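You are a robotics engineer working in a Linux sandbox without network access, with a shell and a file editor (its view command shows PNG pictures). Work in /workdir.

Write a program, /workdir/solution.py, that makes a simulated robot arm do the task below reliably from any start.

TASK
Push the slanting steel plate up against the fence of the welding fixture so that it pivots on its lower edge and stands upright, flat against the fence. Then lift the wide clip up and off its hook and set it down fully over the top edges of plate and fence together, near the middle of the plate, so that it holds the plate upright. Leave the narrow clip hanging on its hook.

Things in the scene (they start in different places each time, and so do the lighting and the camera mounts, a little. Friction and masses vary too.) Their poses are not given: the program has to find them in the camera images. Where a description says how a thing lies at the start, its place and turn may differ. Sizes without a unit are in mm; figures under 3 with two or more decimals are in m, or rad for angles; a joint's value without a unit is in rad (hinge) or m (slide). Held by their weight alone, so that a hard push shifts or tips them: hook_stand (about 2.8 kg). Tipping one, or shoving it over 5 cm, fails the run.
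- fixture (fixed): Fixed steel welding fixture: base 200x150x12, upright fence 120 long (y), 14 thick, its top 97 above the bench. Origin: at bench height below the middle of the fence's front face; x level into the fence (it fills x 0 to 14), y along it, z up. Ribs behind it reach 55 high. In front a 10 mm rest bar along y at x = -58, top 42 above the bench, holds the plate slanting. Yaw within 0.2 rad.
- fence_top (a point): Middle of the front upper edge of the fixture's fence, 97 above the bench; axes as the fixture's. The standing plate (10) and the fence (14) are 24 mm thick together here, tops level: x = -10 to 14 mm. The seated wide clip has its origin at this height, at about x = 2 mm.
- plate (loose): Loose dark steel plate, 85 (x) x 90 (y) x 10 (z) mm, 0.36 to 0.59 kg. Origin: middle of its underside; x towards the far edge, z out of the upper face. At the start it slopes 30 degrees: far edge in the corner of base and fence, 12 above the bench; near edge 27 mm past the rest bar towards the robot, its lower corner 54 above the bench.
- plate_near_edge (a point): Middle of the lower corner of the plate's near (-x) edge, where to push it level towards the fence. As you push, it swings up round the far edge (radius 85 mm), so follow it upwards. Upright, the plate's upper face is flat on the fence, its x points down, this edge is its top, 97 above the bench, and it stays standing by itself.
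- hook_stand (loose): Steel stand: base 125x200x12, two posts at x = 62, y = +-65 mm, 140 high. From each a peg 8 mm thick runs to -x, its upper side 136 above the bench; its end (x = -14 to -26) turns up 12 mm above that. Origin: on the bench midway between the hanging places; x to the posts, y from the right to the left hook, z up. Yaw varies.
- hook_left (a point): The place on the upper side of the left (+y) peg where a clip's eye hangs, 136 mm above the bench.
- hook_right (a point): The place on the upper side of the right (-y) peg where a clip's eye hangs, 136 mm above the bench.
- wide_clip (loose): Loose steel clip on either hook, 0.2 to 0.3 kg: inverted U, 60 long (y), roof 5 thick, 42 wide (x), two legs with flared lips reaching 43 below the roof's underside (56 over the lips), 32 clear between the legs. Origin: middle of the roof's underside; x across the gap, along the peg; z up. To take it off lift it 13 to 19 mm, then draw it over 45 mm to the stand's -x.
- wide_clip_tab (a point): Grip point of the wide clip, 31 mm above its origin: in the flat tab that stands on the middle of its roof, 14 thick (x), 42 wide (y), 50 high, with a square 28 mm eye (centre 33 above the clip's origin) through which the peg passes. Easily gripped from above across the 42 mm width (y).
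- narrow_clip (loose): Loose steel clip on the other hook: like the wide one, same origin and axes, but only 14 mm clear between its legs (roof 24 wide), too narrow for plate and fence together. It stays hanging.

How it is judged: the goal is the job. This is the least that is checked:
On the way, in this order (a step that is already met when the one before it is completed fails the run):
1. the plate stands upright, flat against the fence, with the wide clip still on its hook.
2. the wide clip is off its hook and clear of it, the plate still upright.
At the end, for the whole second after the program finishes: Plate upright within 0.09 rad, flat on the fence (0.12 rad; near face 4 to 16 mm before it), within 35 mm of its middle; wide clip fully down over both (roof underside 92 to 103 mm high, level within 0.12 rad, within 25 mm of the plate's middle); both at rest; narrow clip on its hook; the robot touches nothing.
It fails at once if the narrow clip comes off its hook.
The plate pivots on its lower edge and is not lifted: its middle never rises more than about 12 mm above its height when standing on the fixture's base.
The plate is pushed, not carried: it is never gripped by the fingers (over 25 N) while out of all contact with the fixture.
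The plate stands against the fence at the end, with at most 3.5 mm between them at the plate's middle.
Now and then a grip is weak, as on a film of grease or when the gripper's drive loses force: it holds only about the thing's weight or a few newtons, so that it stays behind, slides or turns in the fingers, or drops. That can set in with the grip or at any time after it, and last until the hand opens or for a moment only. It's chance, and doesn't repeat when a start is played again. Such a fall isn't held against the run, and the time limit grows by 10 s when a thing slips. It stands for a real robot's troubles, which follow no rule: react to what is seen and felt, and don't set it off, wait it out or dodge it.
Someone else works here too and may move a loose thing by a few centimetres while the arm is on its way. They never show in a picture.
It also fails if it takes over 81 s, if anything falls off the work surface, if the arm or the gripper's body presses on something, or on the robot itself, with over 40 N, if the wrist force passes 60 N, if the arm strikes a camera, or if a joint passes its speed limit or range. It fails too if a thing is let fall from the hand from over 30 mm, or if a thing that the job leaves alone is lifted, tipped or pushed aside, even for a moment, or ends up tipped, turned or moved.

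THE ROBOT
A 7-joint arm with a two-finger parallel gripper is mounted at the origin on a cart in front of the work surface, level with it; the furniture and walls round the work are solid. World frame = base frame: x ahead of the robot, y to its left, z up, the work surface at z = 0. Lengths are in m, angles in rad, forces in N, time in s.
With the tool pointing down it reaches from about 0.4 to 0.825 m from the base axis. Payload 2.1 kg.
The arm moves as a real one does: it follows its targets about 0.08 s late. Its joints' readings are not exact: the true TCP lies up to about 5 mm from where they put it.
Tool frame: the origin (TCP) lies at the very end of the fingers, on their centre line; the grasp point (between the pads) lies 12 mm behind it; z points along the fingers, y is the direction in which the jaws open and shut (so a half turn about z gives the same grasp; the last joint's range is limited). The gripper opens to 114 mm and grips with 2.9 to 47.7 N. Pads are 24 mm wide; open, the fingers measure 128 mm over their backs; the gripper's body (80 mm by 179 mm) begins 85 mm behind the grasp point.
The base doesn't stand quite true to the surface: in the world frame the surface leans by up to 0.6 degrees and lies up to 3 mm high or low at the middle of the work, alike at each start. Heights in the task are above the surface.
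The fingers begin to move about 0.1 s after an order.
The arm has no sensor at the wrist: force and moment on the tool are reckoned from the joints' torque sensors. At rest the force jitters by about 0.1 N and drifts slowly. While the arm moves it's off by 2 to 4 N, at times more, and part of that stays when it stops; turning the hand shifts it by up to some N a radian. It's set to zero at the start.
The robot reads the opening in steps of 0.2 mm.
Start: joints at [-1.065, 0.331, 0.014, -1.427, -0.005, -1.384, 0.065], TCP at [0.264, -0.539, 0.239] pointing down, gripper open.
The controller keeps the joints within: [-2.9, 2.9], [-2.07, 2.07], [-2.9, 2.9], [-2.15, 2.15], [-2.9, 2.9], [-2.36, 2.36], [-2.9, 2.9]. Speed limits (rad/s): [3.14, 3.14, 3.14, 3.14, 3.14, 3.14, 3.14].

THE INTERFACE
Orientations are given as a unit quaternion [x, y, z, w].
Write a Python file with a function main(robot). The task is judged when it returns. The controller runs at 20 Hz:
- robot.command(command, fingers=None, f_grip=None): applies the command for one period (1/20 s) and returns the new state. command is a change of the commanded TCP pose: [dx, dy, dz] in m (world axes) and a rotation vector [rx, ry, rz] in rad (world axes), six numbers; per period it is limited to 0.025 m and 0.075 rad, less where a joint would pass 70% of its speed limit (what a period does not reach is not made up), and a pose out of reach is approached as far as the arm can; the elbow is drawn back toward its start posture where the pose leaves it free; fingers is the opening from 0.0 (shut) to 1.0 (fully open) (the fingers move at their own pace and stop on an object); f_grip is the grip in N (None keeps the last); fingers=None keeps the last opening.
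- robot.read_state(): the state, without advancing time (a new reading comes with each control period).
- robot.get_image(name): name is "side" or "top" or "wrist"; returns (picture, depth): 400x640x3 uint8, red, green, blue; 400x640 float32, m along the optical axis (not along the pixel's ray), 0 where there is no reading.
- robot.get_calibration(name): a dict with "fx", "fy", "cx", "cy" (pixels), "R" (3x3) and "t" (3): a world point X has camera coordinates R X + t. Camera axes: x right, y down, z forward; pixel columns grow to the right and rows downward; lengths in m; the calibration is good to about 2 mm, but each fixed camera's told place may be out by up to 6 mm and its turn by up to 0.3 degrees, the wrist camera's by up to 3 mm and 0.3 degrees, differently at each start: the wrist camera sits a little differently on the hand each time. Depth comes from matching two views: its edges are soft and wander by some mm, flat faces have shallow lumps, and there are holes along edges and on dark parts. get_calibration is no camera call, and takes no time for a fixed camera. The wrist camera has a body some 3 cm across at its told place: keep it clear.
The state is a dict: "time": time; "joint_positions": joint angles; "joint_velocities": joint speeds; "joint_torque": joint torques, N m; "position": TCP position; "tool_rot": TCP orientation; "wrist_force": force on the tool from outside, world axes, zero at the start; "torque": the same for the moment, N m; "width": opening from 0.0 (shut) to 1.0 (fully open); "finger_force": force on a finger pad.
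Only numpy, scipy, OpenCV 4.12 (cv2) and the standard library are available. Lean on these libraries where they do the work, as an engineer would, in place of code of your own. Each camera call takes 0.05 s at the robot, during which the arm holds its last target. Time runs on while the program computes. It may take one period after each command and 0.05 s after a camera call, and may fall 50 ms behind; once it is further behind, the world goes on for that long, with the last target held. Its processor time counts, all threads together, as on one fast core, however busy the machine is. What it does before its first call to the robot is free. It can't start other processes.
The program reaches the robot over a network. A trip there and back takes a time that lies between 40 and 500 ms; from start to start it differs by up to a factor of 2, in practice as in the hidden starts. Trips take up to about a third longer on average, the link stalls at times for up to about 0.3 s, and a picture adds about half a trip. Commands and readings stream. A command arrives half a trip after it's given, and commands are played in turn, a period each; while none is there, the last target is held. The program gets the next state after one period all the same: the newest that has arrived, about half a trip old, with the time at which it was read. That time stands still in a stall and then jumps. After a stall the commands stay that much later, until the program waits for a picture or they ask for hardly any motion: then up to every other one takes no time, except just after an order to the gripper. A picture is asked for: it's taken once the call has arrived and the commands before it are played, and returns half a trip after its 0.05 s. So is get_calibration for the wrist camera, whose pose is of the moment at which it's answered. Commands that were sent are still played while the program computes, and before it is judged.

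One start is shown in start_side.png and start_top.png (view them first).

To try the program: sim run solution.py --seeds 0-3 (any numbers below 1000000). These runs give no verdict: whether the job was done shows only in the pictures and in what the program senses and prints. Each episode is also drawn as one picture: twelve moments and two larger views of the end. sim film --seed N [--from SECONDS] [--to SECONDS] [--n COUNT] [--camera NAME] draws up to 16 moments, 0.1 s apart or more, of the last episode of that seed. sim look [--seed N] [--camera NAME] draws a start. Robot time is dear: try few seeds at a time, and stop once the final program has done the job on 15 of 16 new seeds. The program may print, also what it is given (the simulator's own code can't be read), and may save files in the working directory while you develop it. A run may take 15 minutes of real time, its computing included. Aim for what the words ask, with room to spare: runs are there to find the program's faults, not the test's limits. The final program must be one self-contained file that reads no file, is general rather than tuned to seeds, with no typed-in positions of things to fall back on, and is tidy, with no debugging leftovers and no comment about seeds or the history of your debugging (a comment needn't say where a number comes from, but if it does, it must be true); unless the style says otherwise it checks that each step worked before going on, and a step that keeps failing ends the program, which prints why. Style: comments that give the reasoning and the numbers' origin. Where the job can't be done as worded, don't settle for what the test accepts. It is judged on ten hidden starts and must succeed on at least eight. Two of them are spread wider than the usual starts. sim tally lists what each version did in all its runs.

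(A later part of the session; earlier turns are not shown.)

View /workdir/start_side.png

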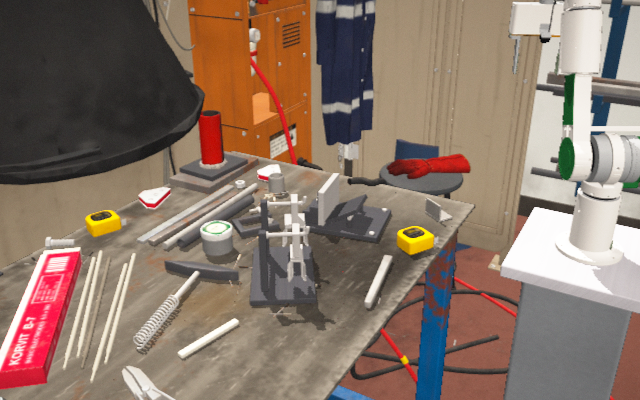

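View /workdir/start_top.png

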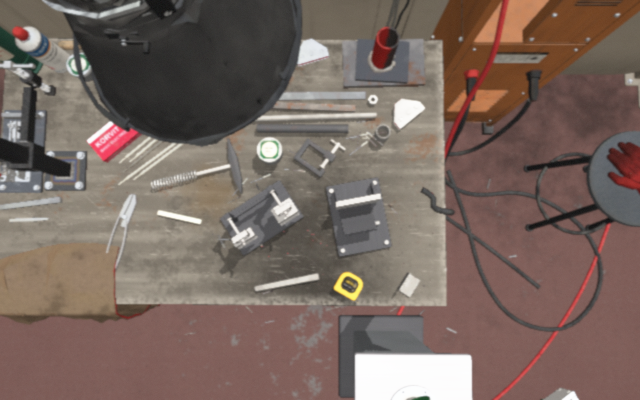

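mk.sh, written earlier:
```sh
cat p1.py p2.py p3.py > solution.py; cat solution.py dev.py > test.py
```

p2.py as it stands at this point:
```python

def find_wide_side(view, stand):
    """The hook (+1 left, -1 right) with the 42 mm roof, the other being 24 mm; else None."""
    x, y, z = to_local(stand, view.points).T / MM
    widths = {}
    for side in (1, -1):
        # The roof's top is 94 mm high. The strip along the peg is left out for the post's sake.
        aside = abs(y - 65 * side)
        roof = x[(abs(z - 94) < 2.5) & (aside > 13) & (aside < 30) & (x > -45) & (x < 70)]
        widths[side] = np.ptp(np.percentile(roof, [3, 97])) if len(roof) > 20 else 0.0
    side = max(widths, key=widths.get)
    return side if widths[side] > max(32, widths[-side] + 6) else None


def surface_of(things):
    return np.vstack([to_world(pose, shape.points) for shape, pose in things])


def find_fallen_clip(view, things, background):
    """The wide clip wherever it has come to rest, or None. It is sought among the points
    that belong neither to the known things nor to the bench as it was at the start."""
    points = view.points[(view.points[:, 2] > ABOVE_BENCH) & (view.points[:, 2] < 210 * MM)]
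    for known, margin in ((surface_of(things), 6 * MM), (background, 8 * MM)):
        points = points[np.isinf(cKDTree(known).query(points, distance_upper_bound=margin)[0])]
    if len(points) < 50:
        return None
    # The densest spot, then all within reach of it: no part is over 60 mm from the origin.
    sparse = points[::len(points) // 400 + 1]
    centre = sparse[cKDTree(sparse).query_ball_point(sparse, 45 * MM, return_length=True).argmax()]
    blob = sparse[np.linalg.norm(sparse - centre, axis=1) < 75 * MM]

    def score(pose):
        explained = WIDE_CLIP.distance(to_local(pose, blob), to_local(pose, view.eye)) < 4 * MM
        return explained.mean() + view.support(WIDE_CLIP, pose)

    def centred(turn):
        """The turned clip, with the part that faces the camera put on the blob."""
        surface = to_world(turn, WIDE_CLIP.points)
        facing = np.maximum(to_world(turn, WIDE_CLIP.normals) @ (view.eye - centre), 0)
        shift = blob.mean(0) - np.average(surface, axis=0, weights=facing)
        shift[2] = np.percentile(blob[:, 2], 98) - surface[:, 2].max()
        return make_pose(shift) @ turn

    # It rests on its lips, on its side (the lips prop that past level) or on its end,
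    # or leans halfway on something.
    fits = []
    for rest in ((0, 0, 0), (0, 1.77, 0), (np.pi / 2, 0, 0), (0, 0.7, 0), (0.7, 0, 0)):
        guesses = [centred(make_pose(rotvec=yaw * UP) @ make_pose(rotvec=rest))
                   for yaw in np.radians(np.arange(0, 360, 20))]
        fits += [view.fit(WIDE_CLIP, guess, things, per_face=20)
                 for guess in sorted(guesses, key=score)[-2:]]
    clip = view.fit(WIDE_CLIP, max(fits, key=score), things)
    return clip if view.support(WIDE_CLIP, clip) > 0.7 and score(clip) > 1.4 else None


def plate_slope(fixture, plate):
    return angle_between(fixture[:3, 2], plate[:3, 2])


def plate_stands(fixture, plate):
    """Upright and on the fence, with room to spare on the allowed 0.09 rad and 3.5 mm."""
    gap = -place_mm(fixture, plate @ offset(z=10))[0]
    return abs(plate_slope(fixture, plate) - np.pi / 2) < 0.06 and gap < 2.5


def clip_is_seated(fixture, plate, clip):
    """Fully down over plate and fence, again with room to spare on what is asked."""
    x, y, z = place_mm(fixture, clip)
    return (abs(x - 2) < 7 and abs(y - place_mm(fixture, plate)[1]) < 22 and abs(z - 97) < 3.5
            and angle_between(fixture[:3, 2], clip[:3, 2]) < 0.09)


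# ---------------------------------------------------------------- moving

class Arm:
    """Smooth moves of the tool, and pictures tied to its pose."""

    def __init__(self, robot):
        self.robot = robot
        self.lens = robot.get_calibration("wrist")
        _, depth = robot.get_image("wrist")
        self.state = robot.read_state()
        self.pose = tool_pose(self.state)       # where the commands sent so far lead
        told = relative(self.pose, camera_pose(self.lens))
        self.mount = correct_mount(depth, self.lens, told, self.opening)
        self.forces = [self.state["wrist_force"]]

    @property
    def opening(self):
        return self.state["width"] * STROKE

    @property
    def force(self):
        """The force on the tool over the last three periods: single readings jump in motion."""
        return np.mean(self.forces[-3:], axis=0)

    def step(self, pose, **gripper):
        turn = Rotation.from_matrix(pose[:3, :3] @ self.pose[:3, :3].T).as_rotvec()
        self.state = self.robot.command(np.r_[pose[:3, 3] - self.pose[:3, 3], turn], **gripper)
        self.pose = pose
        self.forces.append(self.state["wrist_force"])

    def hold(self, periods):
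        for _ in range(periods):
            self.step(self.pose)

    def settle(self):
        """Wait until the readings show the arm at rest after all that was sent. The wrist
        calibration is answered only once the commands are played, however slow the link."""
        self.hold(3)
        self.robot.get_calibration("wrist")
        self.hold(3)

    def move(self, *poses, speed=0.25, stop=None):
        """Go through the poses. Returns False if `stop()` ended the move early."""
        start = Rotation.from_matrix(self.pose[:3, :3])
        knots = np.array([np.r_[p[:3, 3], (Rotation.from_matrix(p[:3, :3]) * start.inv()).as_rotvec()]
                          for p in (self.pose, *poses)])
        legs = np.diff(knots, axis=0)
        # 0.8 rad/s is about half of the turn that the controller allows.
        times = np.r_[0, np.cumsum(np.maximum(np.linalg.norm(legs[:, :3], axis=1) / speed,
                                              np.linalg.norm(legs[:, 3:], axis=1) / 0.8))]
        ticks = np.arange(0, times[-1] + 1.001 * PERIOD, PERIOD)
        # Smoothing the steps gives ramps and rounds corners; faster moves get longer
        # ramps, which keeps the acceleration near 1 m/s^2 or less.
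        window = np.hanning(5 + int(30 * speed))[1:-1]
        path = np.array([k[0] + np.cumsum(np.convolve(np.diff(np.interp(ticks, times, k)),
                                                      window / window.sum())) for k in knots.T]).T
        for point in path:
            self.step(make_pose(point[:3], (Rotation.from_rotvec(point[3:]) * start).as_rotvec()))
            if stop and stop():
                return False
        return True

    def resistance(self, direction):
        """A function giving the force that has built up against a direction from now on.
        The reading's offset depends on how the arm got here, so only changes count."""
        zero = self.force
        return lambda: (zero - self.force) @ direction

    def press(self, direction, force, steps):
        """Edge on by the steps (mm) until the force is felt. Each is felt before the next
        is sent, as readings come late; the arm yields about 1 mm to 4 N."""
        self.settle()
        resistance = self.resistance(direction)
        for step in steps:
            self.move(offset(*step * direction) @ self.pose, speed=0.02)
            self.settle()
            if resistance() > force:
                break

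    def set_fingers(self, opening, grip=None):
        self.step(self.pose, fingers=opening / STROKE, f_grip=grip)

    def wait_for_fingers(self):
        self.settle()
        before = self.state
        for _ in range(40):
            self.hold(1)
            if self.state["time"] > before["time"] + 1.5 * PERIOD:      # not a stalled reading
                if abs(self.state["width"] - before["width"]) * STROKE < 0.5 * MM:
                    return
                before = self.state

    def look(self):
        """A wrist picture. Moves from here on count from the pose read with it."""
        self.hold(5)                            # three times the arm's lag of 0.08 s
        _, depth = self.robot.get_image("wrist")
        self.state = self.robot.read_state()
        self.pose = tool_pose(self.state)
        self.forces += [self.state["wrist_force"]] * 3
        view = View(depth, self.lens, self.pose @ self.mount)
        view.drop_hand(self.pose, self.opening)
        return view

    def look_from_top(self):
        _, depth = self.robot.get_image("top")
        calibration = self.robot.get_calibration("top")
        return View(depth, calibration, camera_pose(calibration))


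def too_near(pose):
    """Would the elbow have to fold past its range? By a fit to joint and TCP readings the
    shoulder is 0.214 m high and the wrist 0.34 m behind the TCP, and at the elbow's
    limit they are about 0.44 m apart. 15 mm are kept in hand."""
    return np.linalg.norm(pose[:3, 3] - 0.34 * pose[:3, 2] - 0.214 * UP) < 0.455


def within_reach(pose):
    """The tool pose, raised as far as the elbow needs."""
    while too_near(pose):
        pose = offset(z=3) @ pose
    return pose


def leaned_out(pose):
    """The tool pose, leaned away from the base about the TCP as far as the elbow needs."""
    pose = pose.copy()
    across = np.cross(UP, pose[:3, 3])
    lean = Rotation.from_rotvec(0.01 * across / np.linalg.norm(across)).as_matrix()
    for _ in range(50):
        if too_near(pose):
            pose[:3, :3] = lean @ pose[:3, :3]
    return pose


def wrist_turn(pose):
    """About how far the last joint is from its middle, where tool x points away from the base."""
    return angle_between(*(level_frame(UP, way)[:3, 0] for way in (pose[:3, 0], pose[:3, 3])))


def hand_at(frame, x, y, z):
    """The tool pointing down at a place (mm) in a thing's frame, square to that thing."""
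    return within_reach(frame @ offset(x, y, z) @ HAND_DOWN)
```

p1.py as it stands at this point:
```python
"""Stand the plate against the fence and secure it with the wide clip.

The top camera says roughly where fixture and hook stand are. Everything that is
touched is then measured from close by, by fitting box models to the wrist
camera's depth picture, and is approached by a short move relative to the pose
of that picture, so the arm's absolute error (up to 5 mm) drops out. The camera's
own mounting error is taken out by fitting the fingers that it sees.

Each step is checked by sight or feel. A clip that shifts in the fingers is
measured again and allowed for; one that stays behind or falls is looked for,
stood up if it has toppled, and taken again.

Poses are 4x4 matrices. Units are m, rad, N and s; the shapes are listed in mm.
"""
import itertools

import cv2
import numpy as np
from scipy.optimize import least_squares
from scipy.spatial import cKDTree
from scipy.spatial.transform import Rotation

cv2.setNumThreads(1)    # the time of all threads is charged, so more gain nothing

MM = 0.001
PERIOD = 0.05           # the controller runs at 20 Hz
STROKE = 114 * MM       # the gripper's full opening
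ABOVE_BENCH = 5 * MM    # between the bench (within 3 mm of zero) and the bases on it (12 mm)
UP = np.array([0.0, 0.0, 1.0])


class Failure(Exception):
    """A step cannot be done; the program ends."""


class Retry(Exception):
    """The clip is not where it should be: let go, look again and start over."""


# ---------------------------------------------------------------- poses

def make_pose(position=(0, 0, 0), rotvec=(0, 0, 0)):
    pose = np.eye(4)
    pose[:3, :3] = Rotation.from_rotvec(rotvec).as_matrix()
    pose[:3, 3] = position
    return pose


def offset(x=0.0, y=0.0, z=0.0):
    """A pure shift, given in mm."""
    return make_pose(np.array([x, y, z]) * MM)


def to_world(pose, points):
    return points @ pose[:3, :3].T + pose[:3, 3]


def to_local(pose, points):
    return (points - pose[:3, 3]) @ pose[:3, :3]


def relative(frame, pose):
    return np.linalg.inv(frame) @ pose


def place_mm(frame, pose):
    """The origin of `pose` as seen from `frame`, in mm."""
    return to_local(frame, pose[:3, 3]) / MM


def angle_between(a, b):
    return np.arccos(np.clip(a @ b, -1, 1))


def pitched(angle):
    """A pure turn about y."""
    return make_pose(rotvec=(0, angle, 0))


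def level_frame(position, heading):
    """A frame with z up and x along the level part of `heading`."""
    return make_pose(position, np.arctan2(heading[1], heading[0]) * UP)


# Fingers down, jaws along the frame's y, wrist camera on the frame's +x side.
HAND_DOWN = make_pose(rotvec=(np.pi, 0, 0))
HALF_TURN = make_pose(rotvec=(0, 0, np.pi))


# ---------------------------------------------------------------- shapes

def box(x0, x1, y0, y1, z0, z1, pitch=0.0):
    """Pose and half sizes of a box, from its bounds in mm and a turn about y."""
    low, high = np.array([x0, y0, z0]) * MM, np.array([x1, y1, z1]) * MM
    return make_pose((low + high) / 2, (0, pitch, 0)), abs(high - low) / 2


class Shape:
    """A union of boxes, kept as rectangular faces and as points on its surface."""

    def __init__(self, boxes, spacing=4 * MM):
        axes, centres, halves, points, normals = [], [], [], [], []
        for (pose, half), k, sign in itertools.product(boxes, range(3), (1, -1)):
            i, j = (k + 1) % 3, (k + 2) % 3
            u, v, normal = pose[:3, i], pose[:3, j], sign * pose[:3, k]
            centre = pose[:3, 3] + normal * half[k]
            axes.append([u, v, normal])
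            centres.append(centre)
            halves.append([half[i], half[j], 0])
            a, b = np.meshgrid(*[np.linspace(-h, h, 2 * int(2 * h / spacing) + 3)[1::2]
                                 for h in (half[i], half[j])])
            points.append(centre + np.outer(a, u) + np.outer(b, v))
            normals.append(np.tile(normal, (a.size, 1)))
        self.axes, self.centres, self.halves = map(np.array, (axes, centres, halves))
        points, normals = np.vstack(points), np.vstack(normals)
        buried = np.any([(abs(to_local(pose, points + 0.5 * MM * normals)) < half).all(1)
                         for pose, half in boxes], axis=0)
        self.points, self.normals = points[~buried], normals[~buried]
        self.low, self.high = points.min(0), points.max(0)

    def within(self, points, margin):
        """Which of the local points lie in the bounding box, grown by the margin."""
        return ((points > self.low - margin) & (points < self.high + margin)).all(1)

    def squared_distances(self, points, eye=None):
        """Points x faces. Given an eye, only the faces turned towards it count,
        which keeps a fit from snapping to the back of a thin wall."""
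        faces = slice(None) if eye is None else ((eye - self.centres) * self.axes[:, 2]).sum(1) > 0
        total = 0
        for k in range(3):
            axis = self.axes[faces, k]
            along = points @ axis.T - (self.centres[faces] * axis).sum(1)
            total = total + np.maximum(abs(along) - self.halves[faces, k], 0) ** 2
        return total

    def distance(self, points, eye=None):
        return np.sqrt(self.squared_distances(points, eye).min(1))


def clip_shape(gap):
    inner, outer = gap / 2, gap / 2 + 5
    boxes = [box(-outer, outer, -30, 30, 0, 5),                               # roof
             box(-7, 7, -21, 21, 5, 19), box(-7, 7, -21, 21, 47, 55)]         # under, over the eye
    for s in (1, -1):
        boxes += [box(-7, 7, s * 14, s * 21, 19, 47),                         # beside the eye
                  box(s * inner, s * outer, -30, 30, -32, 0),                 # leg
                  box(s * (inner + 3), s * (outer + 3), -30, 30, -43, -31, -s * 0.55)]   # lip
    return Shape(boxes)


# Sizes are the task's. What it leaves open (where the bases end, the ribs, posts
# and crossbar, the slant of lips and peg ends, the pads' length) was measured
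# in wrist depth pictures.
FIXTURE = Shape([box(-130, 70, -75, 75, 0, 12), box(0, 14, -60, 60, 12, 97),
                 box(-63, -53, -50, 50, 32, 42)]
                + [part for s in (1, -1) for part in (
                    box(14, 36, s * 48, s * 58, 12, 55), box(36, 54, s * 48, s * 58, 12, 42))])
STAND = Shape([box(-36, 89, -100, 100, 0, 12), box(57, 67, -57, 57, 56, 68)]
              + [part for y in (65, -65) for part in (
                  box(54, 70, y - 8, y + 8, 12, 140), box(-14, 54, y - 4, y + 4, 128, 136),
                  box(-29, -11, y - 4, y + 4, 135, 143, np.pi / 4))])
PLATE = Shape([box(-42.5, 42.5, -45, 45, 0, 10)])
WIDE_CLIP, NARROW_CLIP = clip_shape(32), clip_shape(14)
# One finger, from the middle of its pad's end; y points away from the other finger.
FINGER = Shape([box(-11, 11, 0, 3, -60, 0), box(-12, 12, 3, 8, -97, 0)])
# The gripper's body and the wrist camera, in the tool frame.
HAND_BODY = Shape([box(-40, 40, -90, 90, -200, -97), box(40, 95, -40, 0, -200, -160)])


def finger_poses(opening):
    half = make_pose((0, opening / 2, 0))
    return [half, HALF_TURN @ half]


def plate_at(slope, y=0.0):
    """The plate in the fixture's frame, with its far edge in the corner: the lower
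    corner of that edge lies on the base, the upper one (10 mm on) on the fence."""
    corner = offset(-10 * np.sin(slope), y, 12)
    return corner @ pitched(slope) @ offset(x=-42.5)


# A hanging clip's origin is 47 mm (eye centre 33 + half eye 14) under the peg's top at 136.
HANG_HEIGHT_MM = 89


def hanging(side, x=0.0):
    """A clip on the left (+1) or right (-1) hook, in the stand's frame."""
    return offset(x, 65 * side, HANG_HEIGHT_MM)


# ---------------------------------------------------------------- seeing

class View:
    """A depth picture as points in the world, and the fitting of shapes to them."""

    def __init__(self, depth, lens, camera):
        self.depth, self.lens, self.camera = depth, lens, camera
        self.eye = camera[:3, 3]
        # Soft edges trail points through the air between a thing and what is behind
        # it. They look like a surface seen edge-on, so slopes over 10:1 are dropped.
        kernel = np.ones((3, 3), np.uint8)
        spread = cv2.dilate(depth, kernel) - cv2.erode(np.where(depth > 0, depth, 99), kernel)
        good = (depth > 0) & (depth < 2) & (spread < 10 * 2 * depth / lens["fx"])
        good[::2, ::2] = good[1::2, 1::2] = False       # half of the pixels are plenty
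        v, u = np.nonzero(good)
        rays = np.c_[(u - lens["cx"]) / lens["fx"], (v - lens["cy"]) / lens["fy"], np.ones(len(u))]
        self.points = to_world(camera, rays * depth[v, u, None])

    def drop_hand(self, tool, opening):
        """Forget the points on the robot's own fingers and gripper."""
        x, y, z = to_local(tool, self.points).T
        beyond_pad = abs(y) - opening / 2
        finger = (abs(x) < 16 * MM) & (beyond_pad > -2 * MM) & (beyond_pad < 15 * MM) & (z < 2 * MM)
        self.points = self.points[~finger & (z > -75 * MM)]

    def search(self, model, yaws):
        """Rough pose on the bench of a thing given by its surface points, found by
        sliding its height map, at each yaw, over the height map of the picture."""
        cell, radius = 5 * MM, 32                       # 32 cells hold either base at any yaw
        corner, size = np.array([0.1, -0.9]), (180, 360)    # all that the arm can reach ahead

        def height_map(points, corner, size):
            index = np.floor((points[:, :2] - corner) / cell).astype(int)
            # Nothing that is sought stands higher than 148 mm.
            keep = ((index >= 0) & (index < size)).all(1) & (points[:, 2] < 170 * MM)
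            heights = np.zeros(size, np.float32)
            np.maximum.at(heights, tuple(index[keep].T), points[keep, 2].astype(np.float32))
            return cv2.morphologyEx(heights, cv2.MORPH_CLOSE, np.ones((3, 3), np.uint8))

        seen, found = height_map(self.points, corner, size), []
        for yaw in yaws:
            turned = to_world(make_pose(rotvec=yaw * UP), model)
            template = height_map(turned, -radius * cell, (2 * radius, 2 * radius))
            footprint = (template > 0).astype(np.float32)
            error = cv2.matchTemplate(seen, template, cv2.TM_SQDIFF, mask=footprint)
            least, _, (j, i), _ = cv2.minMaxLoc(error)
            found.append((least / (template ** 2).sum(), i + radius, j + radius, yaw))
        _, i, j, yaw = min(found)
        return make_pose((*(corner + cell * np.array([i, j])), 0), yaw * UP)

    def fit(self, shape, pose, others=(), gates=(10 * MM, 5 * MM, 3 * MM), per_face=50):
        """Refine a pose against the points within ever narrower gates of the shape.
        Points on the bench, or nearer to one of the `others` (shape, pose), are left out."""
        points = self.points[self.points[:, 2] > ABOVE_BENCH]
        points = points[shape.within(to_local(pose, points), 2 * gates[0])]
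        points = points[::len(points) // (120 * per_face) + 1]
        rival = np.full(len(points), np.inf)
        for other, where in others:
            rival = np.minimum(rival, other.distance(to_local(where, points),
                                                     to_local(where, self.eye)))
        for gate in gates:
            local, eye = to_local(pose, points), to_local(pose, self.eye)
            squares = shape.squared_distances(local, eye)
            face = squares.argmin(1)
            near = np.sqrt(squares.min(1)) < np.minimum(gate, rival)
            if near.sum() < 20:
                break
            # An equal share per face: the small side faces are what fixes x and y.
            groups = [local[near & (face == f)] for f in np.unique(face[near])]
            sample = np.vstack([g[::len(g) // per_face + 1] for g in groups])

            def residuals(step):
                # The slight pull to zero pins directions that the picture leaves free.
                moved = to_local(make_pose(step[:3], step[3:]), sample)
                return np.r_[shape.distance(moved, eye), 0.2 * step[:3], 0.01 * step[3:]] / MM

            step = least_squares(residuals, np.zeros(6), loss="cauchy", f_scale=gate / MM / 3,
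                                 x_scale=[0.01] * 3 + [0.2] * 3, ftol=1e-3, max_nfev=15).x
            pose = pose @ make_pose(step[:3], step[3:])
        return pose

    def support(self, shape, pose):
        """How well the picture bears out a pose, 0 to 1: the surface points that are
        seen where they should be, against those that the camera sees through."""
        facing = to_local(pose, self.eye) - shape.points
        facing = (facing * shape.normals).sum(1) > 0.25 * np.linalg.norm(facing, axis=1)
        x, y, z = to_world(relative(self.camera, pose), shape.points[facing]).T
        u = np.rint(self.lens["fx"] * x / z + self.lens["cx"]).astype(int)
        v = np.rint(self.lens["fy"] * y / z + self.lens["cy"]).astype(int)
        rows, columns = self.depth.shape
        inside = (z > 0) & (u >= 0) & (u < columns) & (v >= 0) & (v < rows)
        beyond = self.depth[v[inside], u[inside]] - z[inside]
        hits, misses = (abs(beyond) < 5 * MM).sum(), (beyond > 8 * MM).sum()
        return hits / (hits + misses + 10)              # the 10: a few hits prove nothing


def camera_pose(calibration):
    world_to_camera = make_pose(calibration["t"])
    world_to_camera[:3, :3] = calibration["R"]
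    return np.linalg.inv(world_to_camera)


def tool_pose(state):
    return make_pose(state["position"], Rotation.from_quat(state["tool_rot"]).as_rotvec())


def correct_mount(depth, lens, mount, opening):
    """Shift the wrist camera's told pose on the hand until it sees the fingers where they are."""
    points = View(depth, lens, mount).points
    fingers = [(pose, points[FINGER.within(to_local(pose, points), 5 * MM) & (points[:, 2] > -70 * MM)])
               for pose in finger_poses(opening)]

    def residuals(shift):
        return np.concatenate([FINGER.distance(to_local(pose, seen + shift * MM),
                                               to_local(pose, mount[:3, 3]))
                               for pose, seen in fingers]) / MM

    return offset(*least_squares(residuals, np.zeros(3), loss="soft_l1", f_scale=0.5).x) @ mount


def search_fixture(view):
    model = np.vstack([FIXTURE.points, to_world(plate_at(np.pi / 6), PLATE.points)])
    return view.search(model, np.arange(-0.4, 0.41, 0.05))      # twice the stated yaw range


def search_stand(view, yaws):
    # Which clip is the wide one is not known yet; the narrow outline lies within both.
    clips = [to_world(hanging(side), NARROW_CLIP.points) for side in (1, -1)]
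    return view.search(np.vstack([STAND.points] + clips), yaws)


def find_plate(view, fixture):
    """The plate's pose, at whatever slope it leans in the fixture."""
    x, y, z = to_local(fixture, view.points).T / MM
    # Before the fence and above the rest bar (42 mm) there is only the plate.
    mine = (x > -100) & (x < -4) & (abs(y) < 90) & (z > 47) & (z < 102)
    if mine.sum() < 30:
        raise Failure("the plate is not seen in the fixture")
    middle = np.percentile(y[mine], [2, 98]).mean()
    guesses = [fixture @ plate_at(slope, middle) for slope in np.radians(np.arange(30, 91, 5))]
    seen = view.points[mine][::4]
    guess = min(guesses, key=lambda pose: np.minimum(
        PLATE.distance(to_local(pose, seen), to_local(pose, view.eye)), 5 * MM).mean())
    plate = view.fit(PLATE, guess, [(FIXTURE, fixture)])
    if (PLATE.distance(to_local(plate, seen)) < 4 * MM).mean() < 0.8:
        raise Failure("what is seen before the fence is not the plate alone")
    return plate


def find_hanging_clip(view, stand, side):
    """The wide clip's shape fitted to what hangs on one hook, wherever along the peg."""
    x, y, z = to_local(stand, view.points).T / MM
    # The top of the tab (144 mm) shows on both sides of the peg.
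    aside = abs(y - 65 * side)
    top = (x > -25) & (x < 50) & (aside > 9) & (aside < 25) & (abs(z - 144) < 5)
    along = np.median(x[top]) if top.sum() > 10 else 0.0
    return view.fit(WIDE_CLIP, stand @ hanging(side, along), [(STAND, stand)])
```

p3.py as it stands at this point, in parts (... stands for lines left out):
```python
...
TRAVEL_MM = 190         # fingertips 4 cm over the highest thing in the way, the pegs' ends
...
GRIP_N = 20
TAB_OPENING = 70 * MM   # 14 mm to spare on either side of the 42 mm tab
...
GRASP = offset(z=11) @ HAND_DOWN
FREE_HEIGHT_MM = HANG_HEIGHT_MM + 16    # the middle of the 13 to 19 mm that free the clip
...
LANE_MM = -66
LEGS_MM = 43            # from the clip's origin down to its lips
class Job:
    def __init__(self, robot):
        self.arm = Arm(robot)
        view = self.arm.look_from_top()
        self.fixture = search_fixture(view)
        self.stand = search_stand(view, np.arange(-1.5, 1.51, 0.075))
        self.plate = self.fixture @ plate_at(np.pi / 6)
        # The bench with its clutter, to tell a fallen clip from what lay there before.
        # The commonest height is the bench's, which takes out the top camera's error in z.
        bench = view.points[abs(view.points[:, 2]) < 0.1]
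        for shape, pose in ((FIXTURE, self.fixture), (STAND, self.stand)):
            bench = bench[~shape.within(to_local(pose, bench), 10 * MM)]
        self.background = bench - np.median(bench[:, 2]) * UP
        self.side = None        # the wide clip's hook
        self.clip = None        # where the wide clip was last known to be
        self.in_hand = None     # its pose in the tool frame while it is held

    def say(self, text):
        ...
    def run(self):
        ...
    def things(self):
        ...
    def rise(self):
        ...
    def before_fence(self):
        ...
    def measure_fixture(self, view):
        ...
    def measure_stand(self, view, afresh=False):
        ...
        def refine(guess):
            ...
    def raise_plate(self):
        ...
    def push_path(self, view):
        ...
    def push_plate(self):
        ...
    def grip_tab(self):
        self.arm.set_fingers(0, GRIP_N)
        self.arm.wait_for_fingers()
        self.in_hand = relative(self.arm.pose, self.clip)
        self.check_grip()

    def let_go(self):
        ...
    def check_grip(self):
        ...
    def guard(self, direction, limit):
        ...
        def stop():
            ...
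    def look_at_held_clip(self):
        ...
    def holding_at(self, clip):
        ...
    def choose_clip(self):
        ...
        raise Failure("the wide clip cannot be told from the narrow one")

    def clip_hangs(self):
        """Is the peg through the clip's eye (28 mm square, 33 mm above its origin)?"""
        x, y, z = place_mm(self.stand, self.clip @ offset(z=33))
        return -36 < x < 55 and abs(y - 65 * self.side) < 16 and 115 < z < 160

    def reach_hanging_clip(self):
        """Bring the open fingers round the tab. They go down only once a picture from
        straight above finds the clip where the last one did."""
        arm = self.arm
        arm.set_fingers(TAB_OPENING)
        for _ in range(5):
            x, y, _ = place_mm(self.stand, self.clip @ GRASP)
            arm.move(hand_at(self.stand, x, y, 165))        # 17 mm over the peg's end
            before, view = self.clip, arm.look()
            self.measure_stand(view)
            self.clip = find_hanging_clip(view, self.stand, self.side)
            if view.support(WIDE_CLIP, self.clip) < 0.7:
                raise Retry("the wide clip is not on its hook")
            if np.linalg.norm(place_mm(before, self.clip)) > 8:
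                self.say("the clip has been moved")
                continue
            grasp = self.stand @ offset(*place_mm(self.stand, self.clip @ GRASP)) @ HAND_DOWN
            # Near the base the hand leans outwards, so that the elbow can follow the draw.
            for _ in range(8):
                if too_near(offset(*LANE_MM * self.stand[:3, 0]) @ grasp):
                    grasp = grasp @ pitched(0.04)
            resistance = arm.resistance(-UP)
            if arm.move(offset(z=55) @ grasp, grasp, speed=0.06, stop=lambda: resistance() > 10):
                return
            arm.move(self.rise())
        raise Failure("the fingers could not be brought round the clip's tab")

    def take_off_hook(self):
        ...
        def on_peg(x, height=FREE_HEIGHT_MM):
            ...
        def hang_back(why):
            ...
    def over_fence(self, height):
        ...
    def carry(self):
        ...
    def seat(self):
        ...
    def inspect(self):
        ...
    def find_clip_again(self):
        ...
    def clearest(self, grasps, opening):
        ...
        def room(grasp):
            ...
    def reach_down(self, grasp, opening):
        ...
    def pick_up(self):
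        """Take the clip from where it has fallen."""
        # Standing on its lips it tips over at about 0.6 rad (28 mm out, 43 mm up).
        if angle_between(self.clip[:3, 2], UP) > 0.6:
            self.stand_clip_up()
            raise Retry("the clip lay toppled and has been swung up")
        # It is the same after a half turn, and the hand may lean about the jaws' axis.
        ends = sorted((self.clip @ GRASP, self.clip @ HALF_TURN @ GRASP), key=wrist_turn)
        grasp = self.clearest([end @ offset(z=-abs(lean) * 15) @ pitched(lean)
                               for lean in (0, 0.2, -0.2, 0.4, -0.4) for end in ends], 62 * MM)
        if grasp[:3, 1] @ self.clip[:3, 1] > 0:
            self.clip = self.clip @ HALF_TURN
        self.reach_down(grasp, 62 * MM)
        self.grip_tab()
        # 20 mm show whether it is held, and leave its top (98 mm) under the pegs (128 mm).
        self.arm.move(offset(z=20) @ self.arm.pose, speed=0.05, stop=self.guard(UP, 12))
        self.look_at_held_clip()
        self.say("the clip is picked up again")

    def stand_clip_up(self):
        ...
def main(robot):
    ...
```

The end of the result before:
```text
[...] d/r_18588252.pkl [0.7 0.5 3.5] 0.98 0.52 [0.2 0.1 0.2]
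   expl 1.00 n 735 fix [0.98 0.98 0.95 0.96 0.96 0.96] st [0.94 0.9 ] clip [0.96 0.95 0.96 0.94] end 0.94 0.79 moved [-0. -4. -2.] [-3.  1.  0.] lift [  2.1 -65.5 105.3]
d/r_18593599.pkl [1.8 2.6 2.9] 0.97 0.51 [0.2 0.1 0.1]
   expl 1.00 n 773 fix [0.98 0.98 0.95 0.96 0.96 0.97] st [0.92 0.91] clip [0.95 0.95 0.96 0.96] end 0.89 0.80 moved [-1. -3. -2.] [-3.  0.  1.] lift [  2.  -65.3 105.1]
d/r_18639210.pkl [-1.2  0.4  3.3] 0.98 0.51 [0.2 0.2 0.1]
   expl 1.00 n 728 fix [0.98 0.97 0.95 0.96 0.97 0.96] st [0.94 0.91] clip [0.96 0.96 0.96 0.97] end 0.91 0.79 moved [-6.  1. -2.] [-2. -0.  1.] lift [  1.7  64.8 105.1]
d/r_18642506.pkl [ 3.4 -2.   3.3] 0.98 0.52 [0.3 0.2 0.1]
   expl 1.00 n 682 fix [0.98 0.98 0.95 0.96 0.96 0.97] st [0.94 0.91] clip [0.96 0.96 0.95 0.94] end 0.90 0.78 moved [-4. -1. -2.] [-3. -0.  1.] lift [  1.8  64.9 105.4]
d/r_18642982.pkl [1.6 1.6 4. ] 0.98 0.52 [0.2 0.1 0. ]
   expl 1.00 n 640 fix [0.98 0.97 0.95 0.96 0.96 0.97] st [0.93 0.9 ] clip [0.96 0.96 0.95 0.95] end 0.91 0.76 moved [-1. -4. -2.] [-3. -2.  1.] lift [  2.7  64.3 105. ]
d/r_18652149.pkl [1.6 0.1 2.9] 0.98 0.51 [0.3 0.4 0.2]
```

```bash
cd /workdir; sed -i 's/and gap < 2.5/and gap < 2/' p2.py; sh mk.sh; cat > inj.py <<'E'

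_st={'n':None}
def _wrap(name):
    f=getattr(Job,name)
    def g(self,*a,**k):
        if _st['n'] is None: _st['n']=0
        return f(self,*a,**k)
    setattr(Job,name,g)
def _hook(s,k):
    if _st['n'] is None or _AT is None: return k
    _st['n']+=1
    if _st['n']==_AT: print('   [inject]'); return dict(fingers=44/114)
    if _st['n']==_AT+_LEN: return dict(fingers=0)
    return k
if _AT is not None: _wrap(_WH)
else:
    _c=Job.carry
    def _carry(self):
        if _st['n'] is not None: return _c(self)
        _st['n']=0
        x,y,z=place_mm(self.stand,self.clip)
        T=self.stand@offset(*_WH[0])@make_pose(rotvec=UP*_WH[1])@make_pose(rotvec=_WH[2])
        self.arm.move(*[within_reach(self.holding_at(p)) for p in (self.stand@offset(-66,y,105),self.stand@offset(-66,y,220),offset(z=170)@T,offset(z=30)@T,T)])
        self.arm.settle(); self.check_grip(); raise Retry('[inject topple]')
    Job.carry=_carry
E
cat > t.sh <<'E'
# name seed WH AT LEN
(cat test.py; echo "_WH,_AT,_LEN=$3,$4,$5"; cat inj.py) > inj_$1.py; sim run inj_$1.py --seeds $2 > o_$1.txt 2>&1; echo "== $@"; cat o_$1.txt
E
sh t.sh a 9 "'carry'" 8 5; sh t.sh b 3 "'carry'" 42 5; sh t.sh c 2 "((0,-160,45),0.5,(0,0.9,0))" None 0;  sh t.sh d 4 "'look_at_held_clip'" 12 6
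```

```text
== a 9 'carry' 8 5
seed 9: ran (48.52 s, 2.19 s of it while the program computed)
  peaks (forces smoothed over 0.04 s; joint_speed as a share of its limit): {'wrist_N': 10.39, 'joint_speed': 0.35}
  printed:
     13.6 s  the plate stands against the fence
     15.7 s  the wide clip hangs on the right hook
     22.9 s  the wide clip is off its hook
       [inject]
     23.9 s  the clip is not in the fingers
     29.5 s  the clip is found, tilted by 0.01 rad
     35.3 s  the clip is picked up again
     47.0 s  done: the plate stands against the fence under the wide clip
    clip [ 3.4  9.9 97.2] tilt 0.011 plate [-9.  10.7 55. ] slope 1.573
    d/r_18933446.pkl
seed 9 drawn, picture: /workdir/pics/film_20_9.png
1 run
== b 3 'carry' 42 5
seed 3: ran (45.63 s, 1.14 s of it while the program computed)
  peaks (forces smoothed over 0.04 s; joint_speed as a share of its limit): {'wrist_N': 7.08, 'joint_speed': 0.25}
  printed:
     13.4 s  the plate stands against the fence
     15.3 s  the wide clip hangs on the left hook
     22.5 s  the wide clip is off its hook
       [inject]
     25.2 s  the clip is not in the fingers
     28.7 s  the clip is found, tilted by 0.01 rad
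     33.5 s  the clip is picked up again
     44.2 s  done: the plate stands against the fence under the wide clip
    clip [ 3.  -1.2 96.8] tilt 0.007 plate [-8.8 -1.7 54.7] slope 1.586
    d/r_18999545.pkl
seed 3 drawn, picture: /workdir/pics/film_21_3.png
1 run
== c 2 ((0,-160,45),0.5,(0,0.9,0)) None 0
seed 2: stopped at 25.53 s: the force at the wrist passed 60 N (25.53 s, 0.84 s of it while the program computed)
  peaks (forces smoothed over 0.04 s; joint_speed as a share of its limit): {'wrist_N': 60.14, 'joint_speed': 0.73}
  printed:
     13.4 s  the plate stands against the fence
     15.3 s  the wide clip hangs on the right hook
     22.4 s  the wide clip is off its hook
seed 2 drawn, picture: /workdir/pics/film_22_2.png
1 run
== d 4 'look_at_held_clip' 12 6
seed 4: ran (46.37 s, 1.84 s of it while the program computed)
  peaks (forces smoothed over 0.04 s; joint_speed as a share of its limit): {'wrist_N': 8.05, 'joint_speed': 0.29}
  printed:
     12.9 s  the plate stands against the fence
     14.7 s  the wide clip hangs on the left hook
       [inject]
     21.3 s  the clip has shifted 19 mm in the fingers
     21.9 s  the clip caught on its hook
     25.7 s  the clip is found, tilted by 0.03 rad
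     33.4 s  the clip has shifted 4 mm in the fingers
     33.4 s  the wide clip is off its hook
     44.8 s  done: the plate stands against the fence under the wide clip
    clip [ 2.8 -1.6 97.2] tilt 0.023 plate [-8.8 -2.  55. ] slope 1.576
    d/r_19118561.pkl
seed 4 drawn, picture: /workdir/pics/film_23_4.png
1 run
```

```bash
cd /workdir; python3 show.py 19118561 4; sim film --seed 2 --from 22.5 --to 25.5 --n 8
```

View /workdir/t.png

View /workdir/pics/film_22_2.png

```text
1 0.5 anchor [-0.  0.  0.] w 113.9 ff 0.0 None fix [570.  90.   0.] st [455. 335.   0.]
2 4.4 anchor [-1.9 -2.9  2.1] w 29.9 ff 0.0 None fix [573.7  94.2  -5.6] st [455. 335.   0.]
3 5.9 anchor [-2.   2.4 -1. ] w 29.9 ff 0.0 None fix [573.4  94.7  -5.7] st [455. 335.   0.]
4 12.9 anchor [ 2.  -2.5  1. ] w 29.9 ff 0.0 None fix [572.8  94.1  -5.7] st [455. 335.   0.]
5 14.7 anchor [ 0.1 -0.1 -0. ] w 29.9 ff 0.0 None fix [572.8  94.1  -5.7] st [453.8 329.5  -4.4]
6 16.3 anchor [-0.1  0.4  0.2] w 69.9 ff 0.0 (array([ 0.1, -0.2, 11. ]), array([ 0.9, -0.6, -0.8])) fix [572.8  94.1  -5.7] st [450.6 327.8  -3.6]
7 19.2 anchor [-0.1 -0.3 -0.5] w 42.1 ff 20.0 (array([ 0.8,  0.2, 10.4]), array([ 0. , -0.6, -0.6])) fix [572.8  94.1  -5.7] st [450.6 327.8  -3.6]
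8 21.3 anchor [-1.  -1.2  0.9] w 42.1 ff 19.8 None fix [572.8  94.1  -5.7] st [450.6 327.8  -3.6]
9 25.7 anchor [1.  1.1 0.7] w 69.9 ff 0.0 None fix [572.8  94.1  -5.7] st [450.4 327.1  -4.2]
10 27.8 anchor [-0.3  0.4 -1.9] w 69.9 ff 0.0 (array([ 0.1,  2.2, 10.8]), array([-11.3,  -0.7,  -2. ])) fix [572.8  94.1  -5.7] st [446.8 327.8  -3.3]
11 30.7 anchor [-1.3 -0.7 -0.7] w 46.3 ff 18.8 (array([ 0.9,  3.4, 10.9]), array([-6.2, -0.5,  0.2])) fix [572.8  94.1  -5.7] st [446.8 327.8  -3.3]
12 33.4 anchor [1.4 0.7 1.5] w 42.3 ff 19.8 (array([ 0.4,  0.5, 13.5]), array([-1.2,  0.1,  0.2])) fix [572.8  94.1  -5.7] st [446.8 327.8  -3.3]
13 36.8 anchor [ 0.2  1.5 -0.6] w 42.3 ff 19.8 (array([ 0.3,  0.8, 13.5]), array([-1.3,  0.3, -0.1])) fix [574.   95.2  -5.2] st [446.8 327.8  -3.3]
14 38.4 anchor [-0.2 -1.7 -0.8] w 42.3 ff 19.8 (array([ 0.2,  0. , 13.5]), array([-0.6,  0.3,  0.2])) fix [573.9  93.9  -5.2] st [446.8 327.8  -3.3]
15 41.4 anchor [0.3 0.1 1.1] w 42.3 ff 19.8 None fix [574.1  93.7  -4.9] st [446.8 327.8  -3.3]
16 44.8 anchor [ 0.2 -0.2  0.8] w 69.9 ff 0.0 None fix [572.6  94.4  -5.8] st [446.8 327.8  -3.3]
picture: /workdir/pics/part_0_2.png
```

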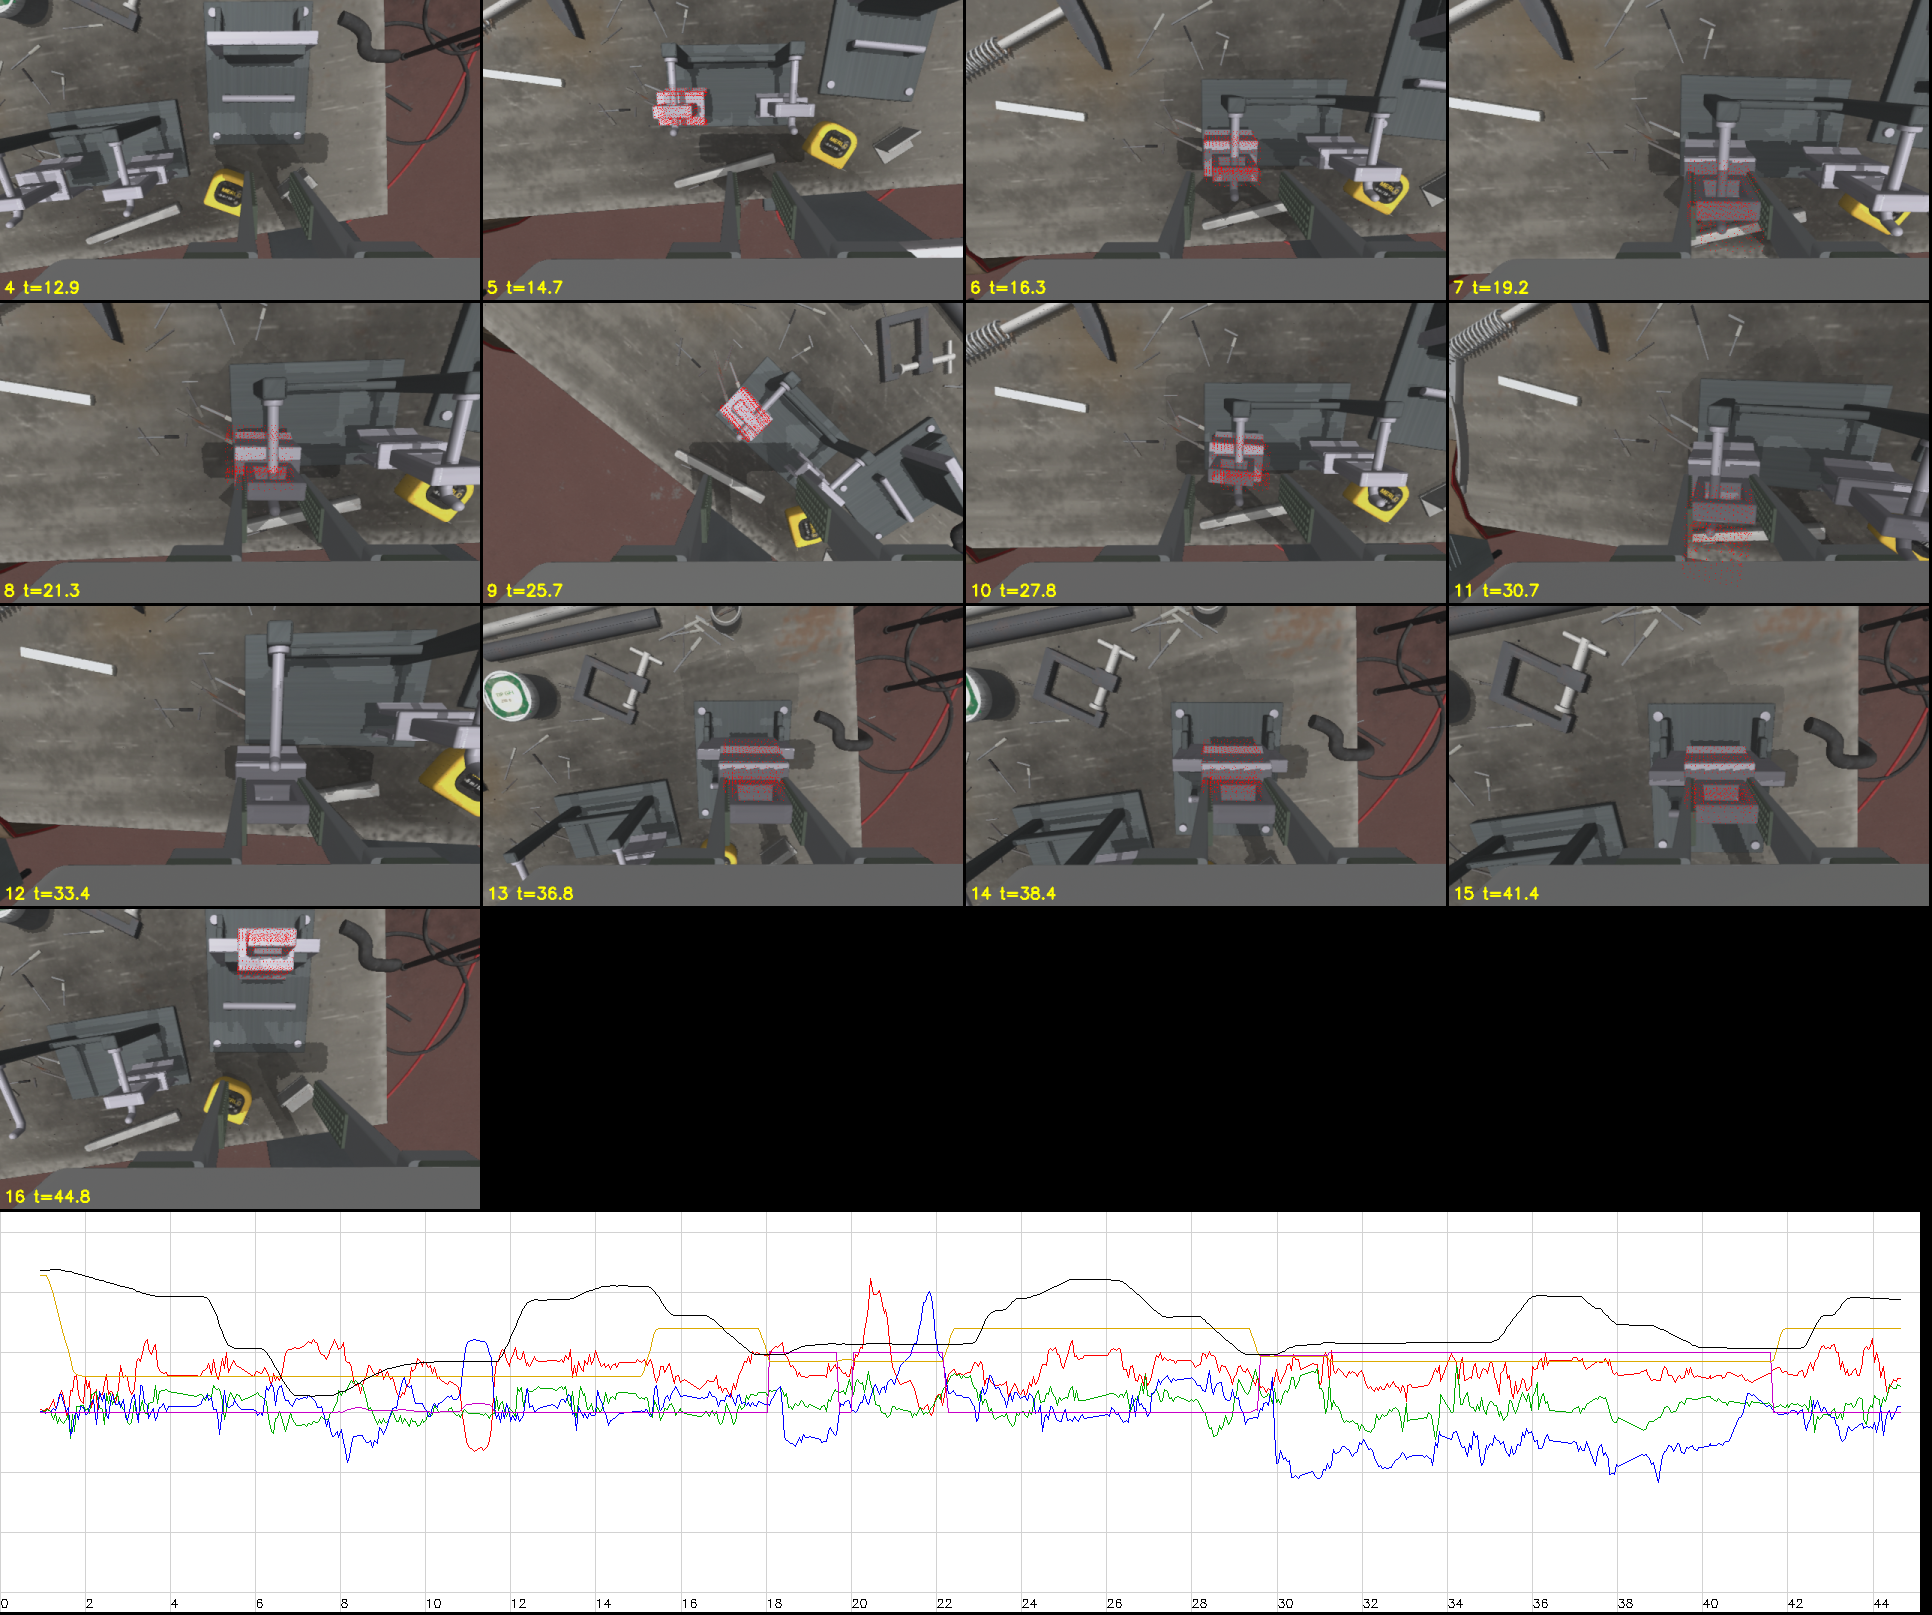

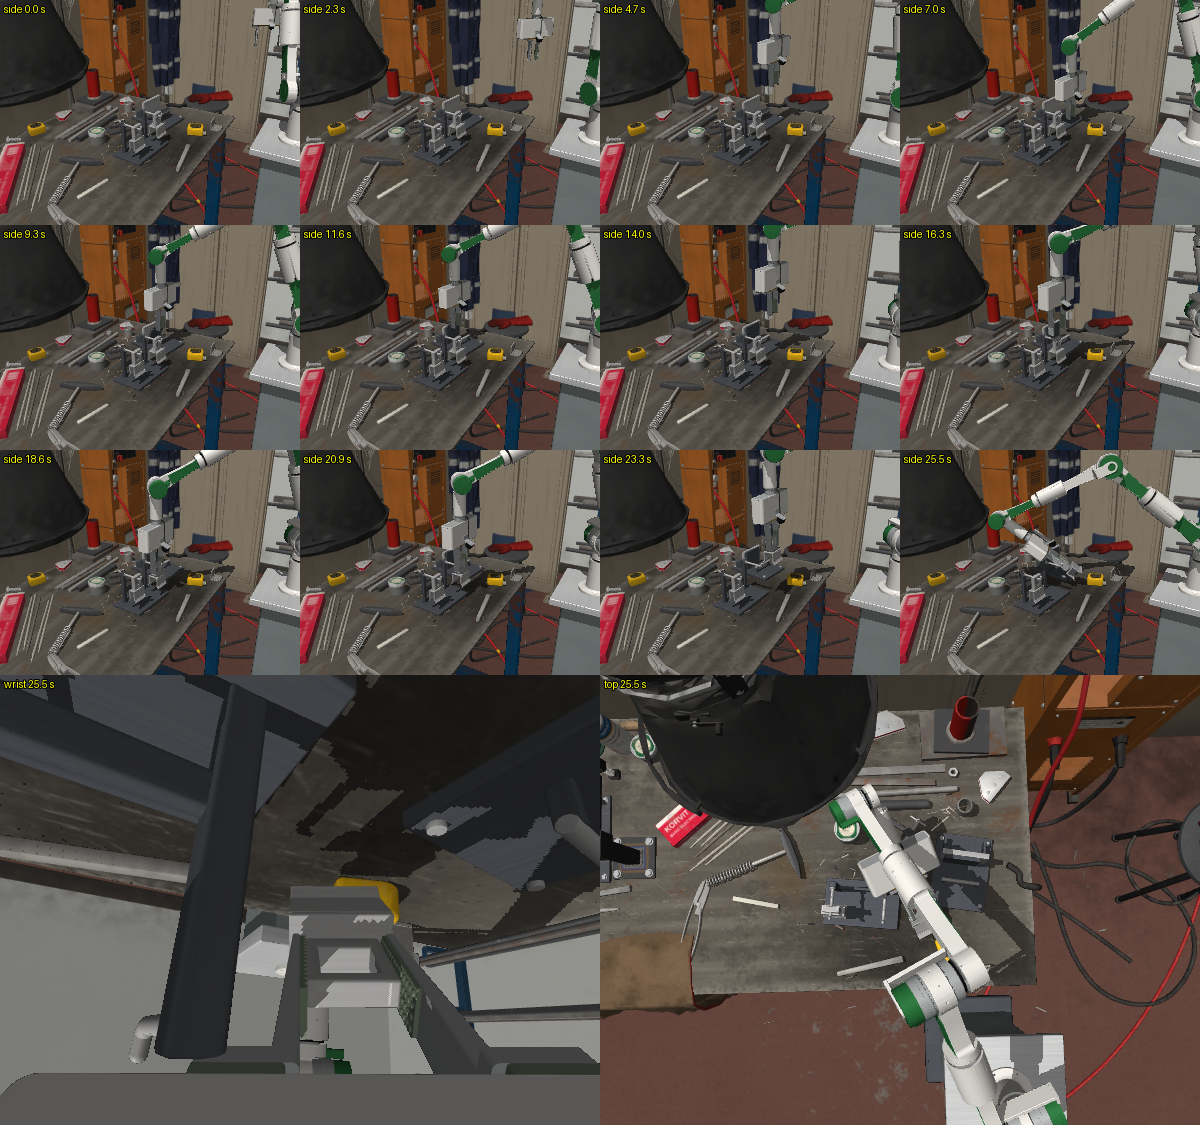

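```bash
cd /workdir; cat > r.py <<'E'
def rep(f,a,b):
    s=open(f).read(); assert s.count(a)==1,(a,s.count(a)); open(f,'w').write(s.replace(a,b))
E
python3 - <<'E'
from r import rep
rep('p1.py','ABOVE_BENCH = 5 * MM    # between the bench (within 3 mm of zero) and the bases on it (12 mm)\n','')
rep('p1.py','self.points[self.points[:, 2] > ABOVE_BENCH]','self.above_bench()')
rep('p1.py','''    def search(self''','''    def bench_height(self):
        """The bench fills most of the picture; camera and arm put it some mm off zero."""
        z = self.points[:, 2]
        return np.median(z[abs(z) < 25 * MM])

    def above_bench(self):
        return self.points[self.points[:, 2] > self.bench_height() + 6 * MM]    # half a base

    def search(self''')
rep('p2.py','''    points = view.points[(view.points[:, 2] > ABOVE_BENCH) & (view.points[:, 2] < 210 * MM)]
''','''    points = view.above_bench()
    points = points[points[:, 2] < 210 * MM]    # standing on the fence it would reach 195 mm
''')
rep('p3.py','''        # The commonest height is the bench's, which takes out the top camera's error in z.
''','')
rep('p3.py','np.median(bench[:, 2]) * UP','view.bench_height() * UP')
rep('p3.py','abs(view.points[:, 2]) < 0.1]','abs(view.points[:, 2]) < 0.22]')
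rep('p3.py','''        self.in_hand = relative(self.arm.pose, self.clip)
        self.check_grip()
''','''        # The jaws centre the tab and square it to themselves; only its pitch is its own.
        tab = relative(self.arm.pose, self.clip @ offset(z=31) @ HAND_DOWN)
        self.in_hand = (make_pose(tab[:3, 3] * (1, 0, 1)) @ pitched(np.arctan2(tab[0, 2], tab[2, 2]))
                        @ HAND_DOWN @ offset(z=-31))
        self.check_grip()
''')
rep('p3.py','''        if grasp[:3, 1] @ self.clip[:3, 1] > 0:
            self.clip = self.clip @ HALF_TURN
''','')
rep('p3.py','''            x, y, _ = place_mm(self.stand, self.clip @ GRASP)
            arm.move(hand_at(self.stand, x, y, 165))        # 17 mm over the peg's end
            before, view = self.clip, arm.look()
''','''            before = self.hanging_still()
            x, y, _ = place_mm(self.stand, before)
            arm.move(hand_at(self.stand, x, y, 165))        # 17 mm over the peg's end
            view = arm.look()
''')
rep('p3.py','''            if np.linalg.norm(place_mm(before, self.clip)) > 8:''','''            self.clip = self.hanging_still()
            if np.linalg.norm(place_mm(before, self.clip)) > 8:''')
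rep('p3.py','self.stand @ offset(*place_mm(self.stand, self.clip @ GRASP)) @ HAND_DOWN','self.clip @ GRASP')
rep('p3.py','''    def reach_hanging_clip(''','''    def hanging_still(self):
        """The clip may be seen swinging: this is its pose at rest under the top of its eye."""
        return self.stand @ offset(*place_mm(self.stand, self.clip @ offset(z=47))) @ offset(z=-47)

    def reach_hanging_clip(''')
E
sh mk.sh; sh t.sh c 2 "((-10,-200,52),-1.3,(0,0.8,0))" None 0; sh t.sh e 0 "((0,-220,54),0,(0.8,0,0))" None 0
```

```text
== c 2 ((-10,-200,52),-1.3,(0,0.8,0)) None 0
seed 2: ran (33.66 s, 0.97 s of it while the program computed)
  peaks (forces smoothed over 0.04 s; joint_speed as a share of its limit): {'wrist_N': 10.13, 'joint_speed': 0.23}
  printed:
     13.1 s  the plate stands against the fence
     15.1 s  the wide clip hangs on the right hook
     22.2 s  the wide clip is off its hook
     26.2 s  [inject topple]
     31.9 s  the clip is found, tilted by 1.84 rad
    stopped: the fallen clip lies where the hand cannot get at it
    clip [-165.2    3.5   20.4] tilt 1.839 plate [-9.   6.9 54.5] slope 1.576
    d/r_19269996.pkl
seed 2 drawn, picture: /workdir/pics/film_24_2.png
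1 run
== e 0 ((0,-220,54),0,(0.8,0,0)) None 0
seed 0: ran (65.88 s, 2.62 s of it while the program computed)
  peaks (forces smoothed over 0.04 s; joint_speed as a share of its limit): {'wrist_N': 10.42, 'joint_speed': 0.52}
  printed:
     13.3 s  the plate stands against the fence
     15.6 s  the wide clip hangs on the right hook
     22.9 s  the wide clip is off its hook
     26.2 s  [inject topple]
     34.4 s  the clip is found, tilted by 1.54 rad
     42.3 s  the clip lay toppled and has been swung up
     47.4 s  the clip is found, tilted by 0.01 rad
     52.6 s  the clip is picked up again
     64.3 s  done: the plate stands against the fence under the wide clip
    clip [ 4.3 12.  97.1] tilt 0.001 plate [-8.5 10.8 55. ] slope 1.581
    d/r_19375329.pkl
seed 0 drawn, picture: /workdir/pics/film_25_0.png
1 run
```

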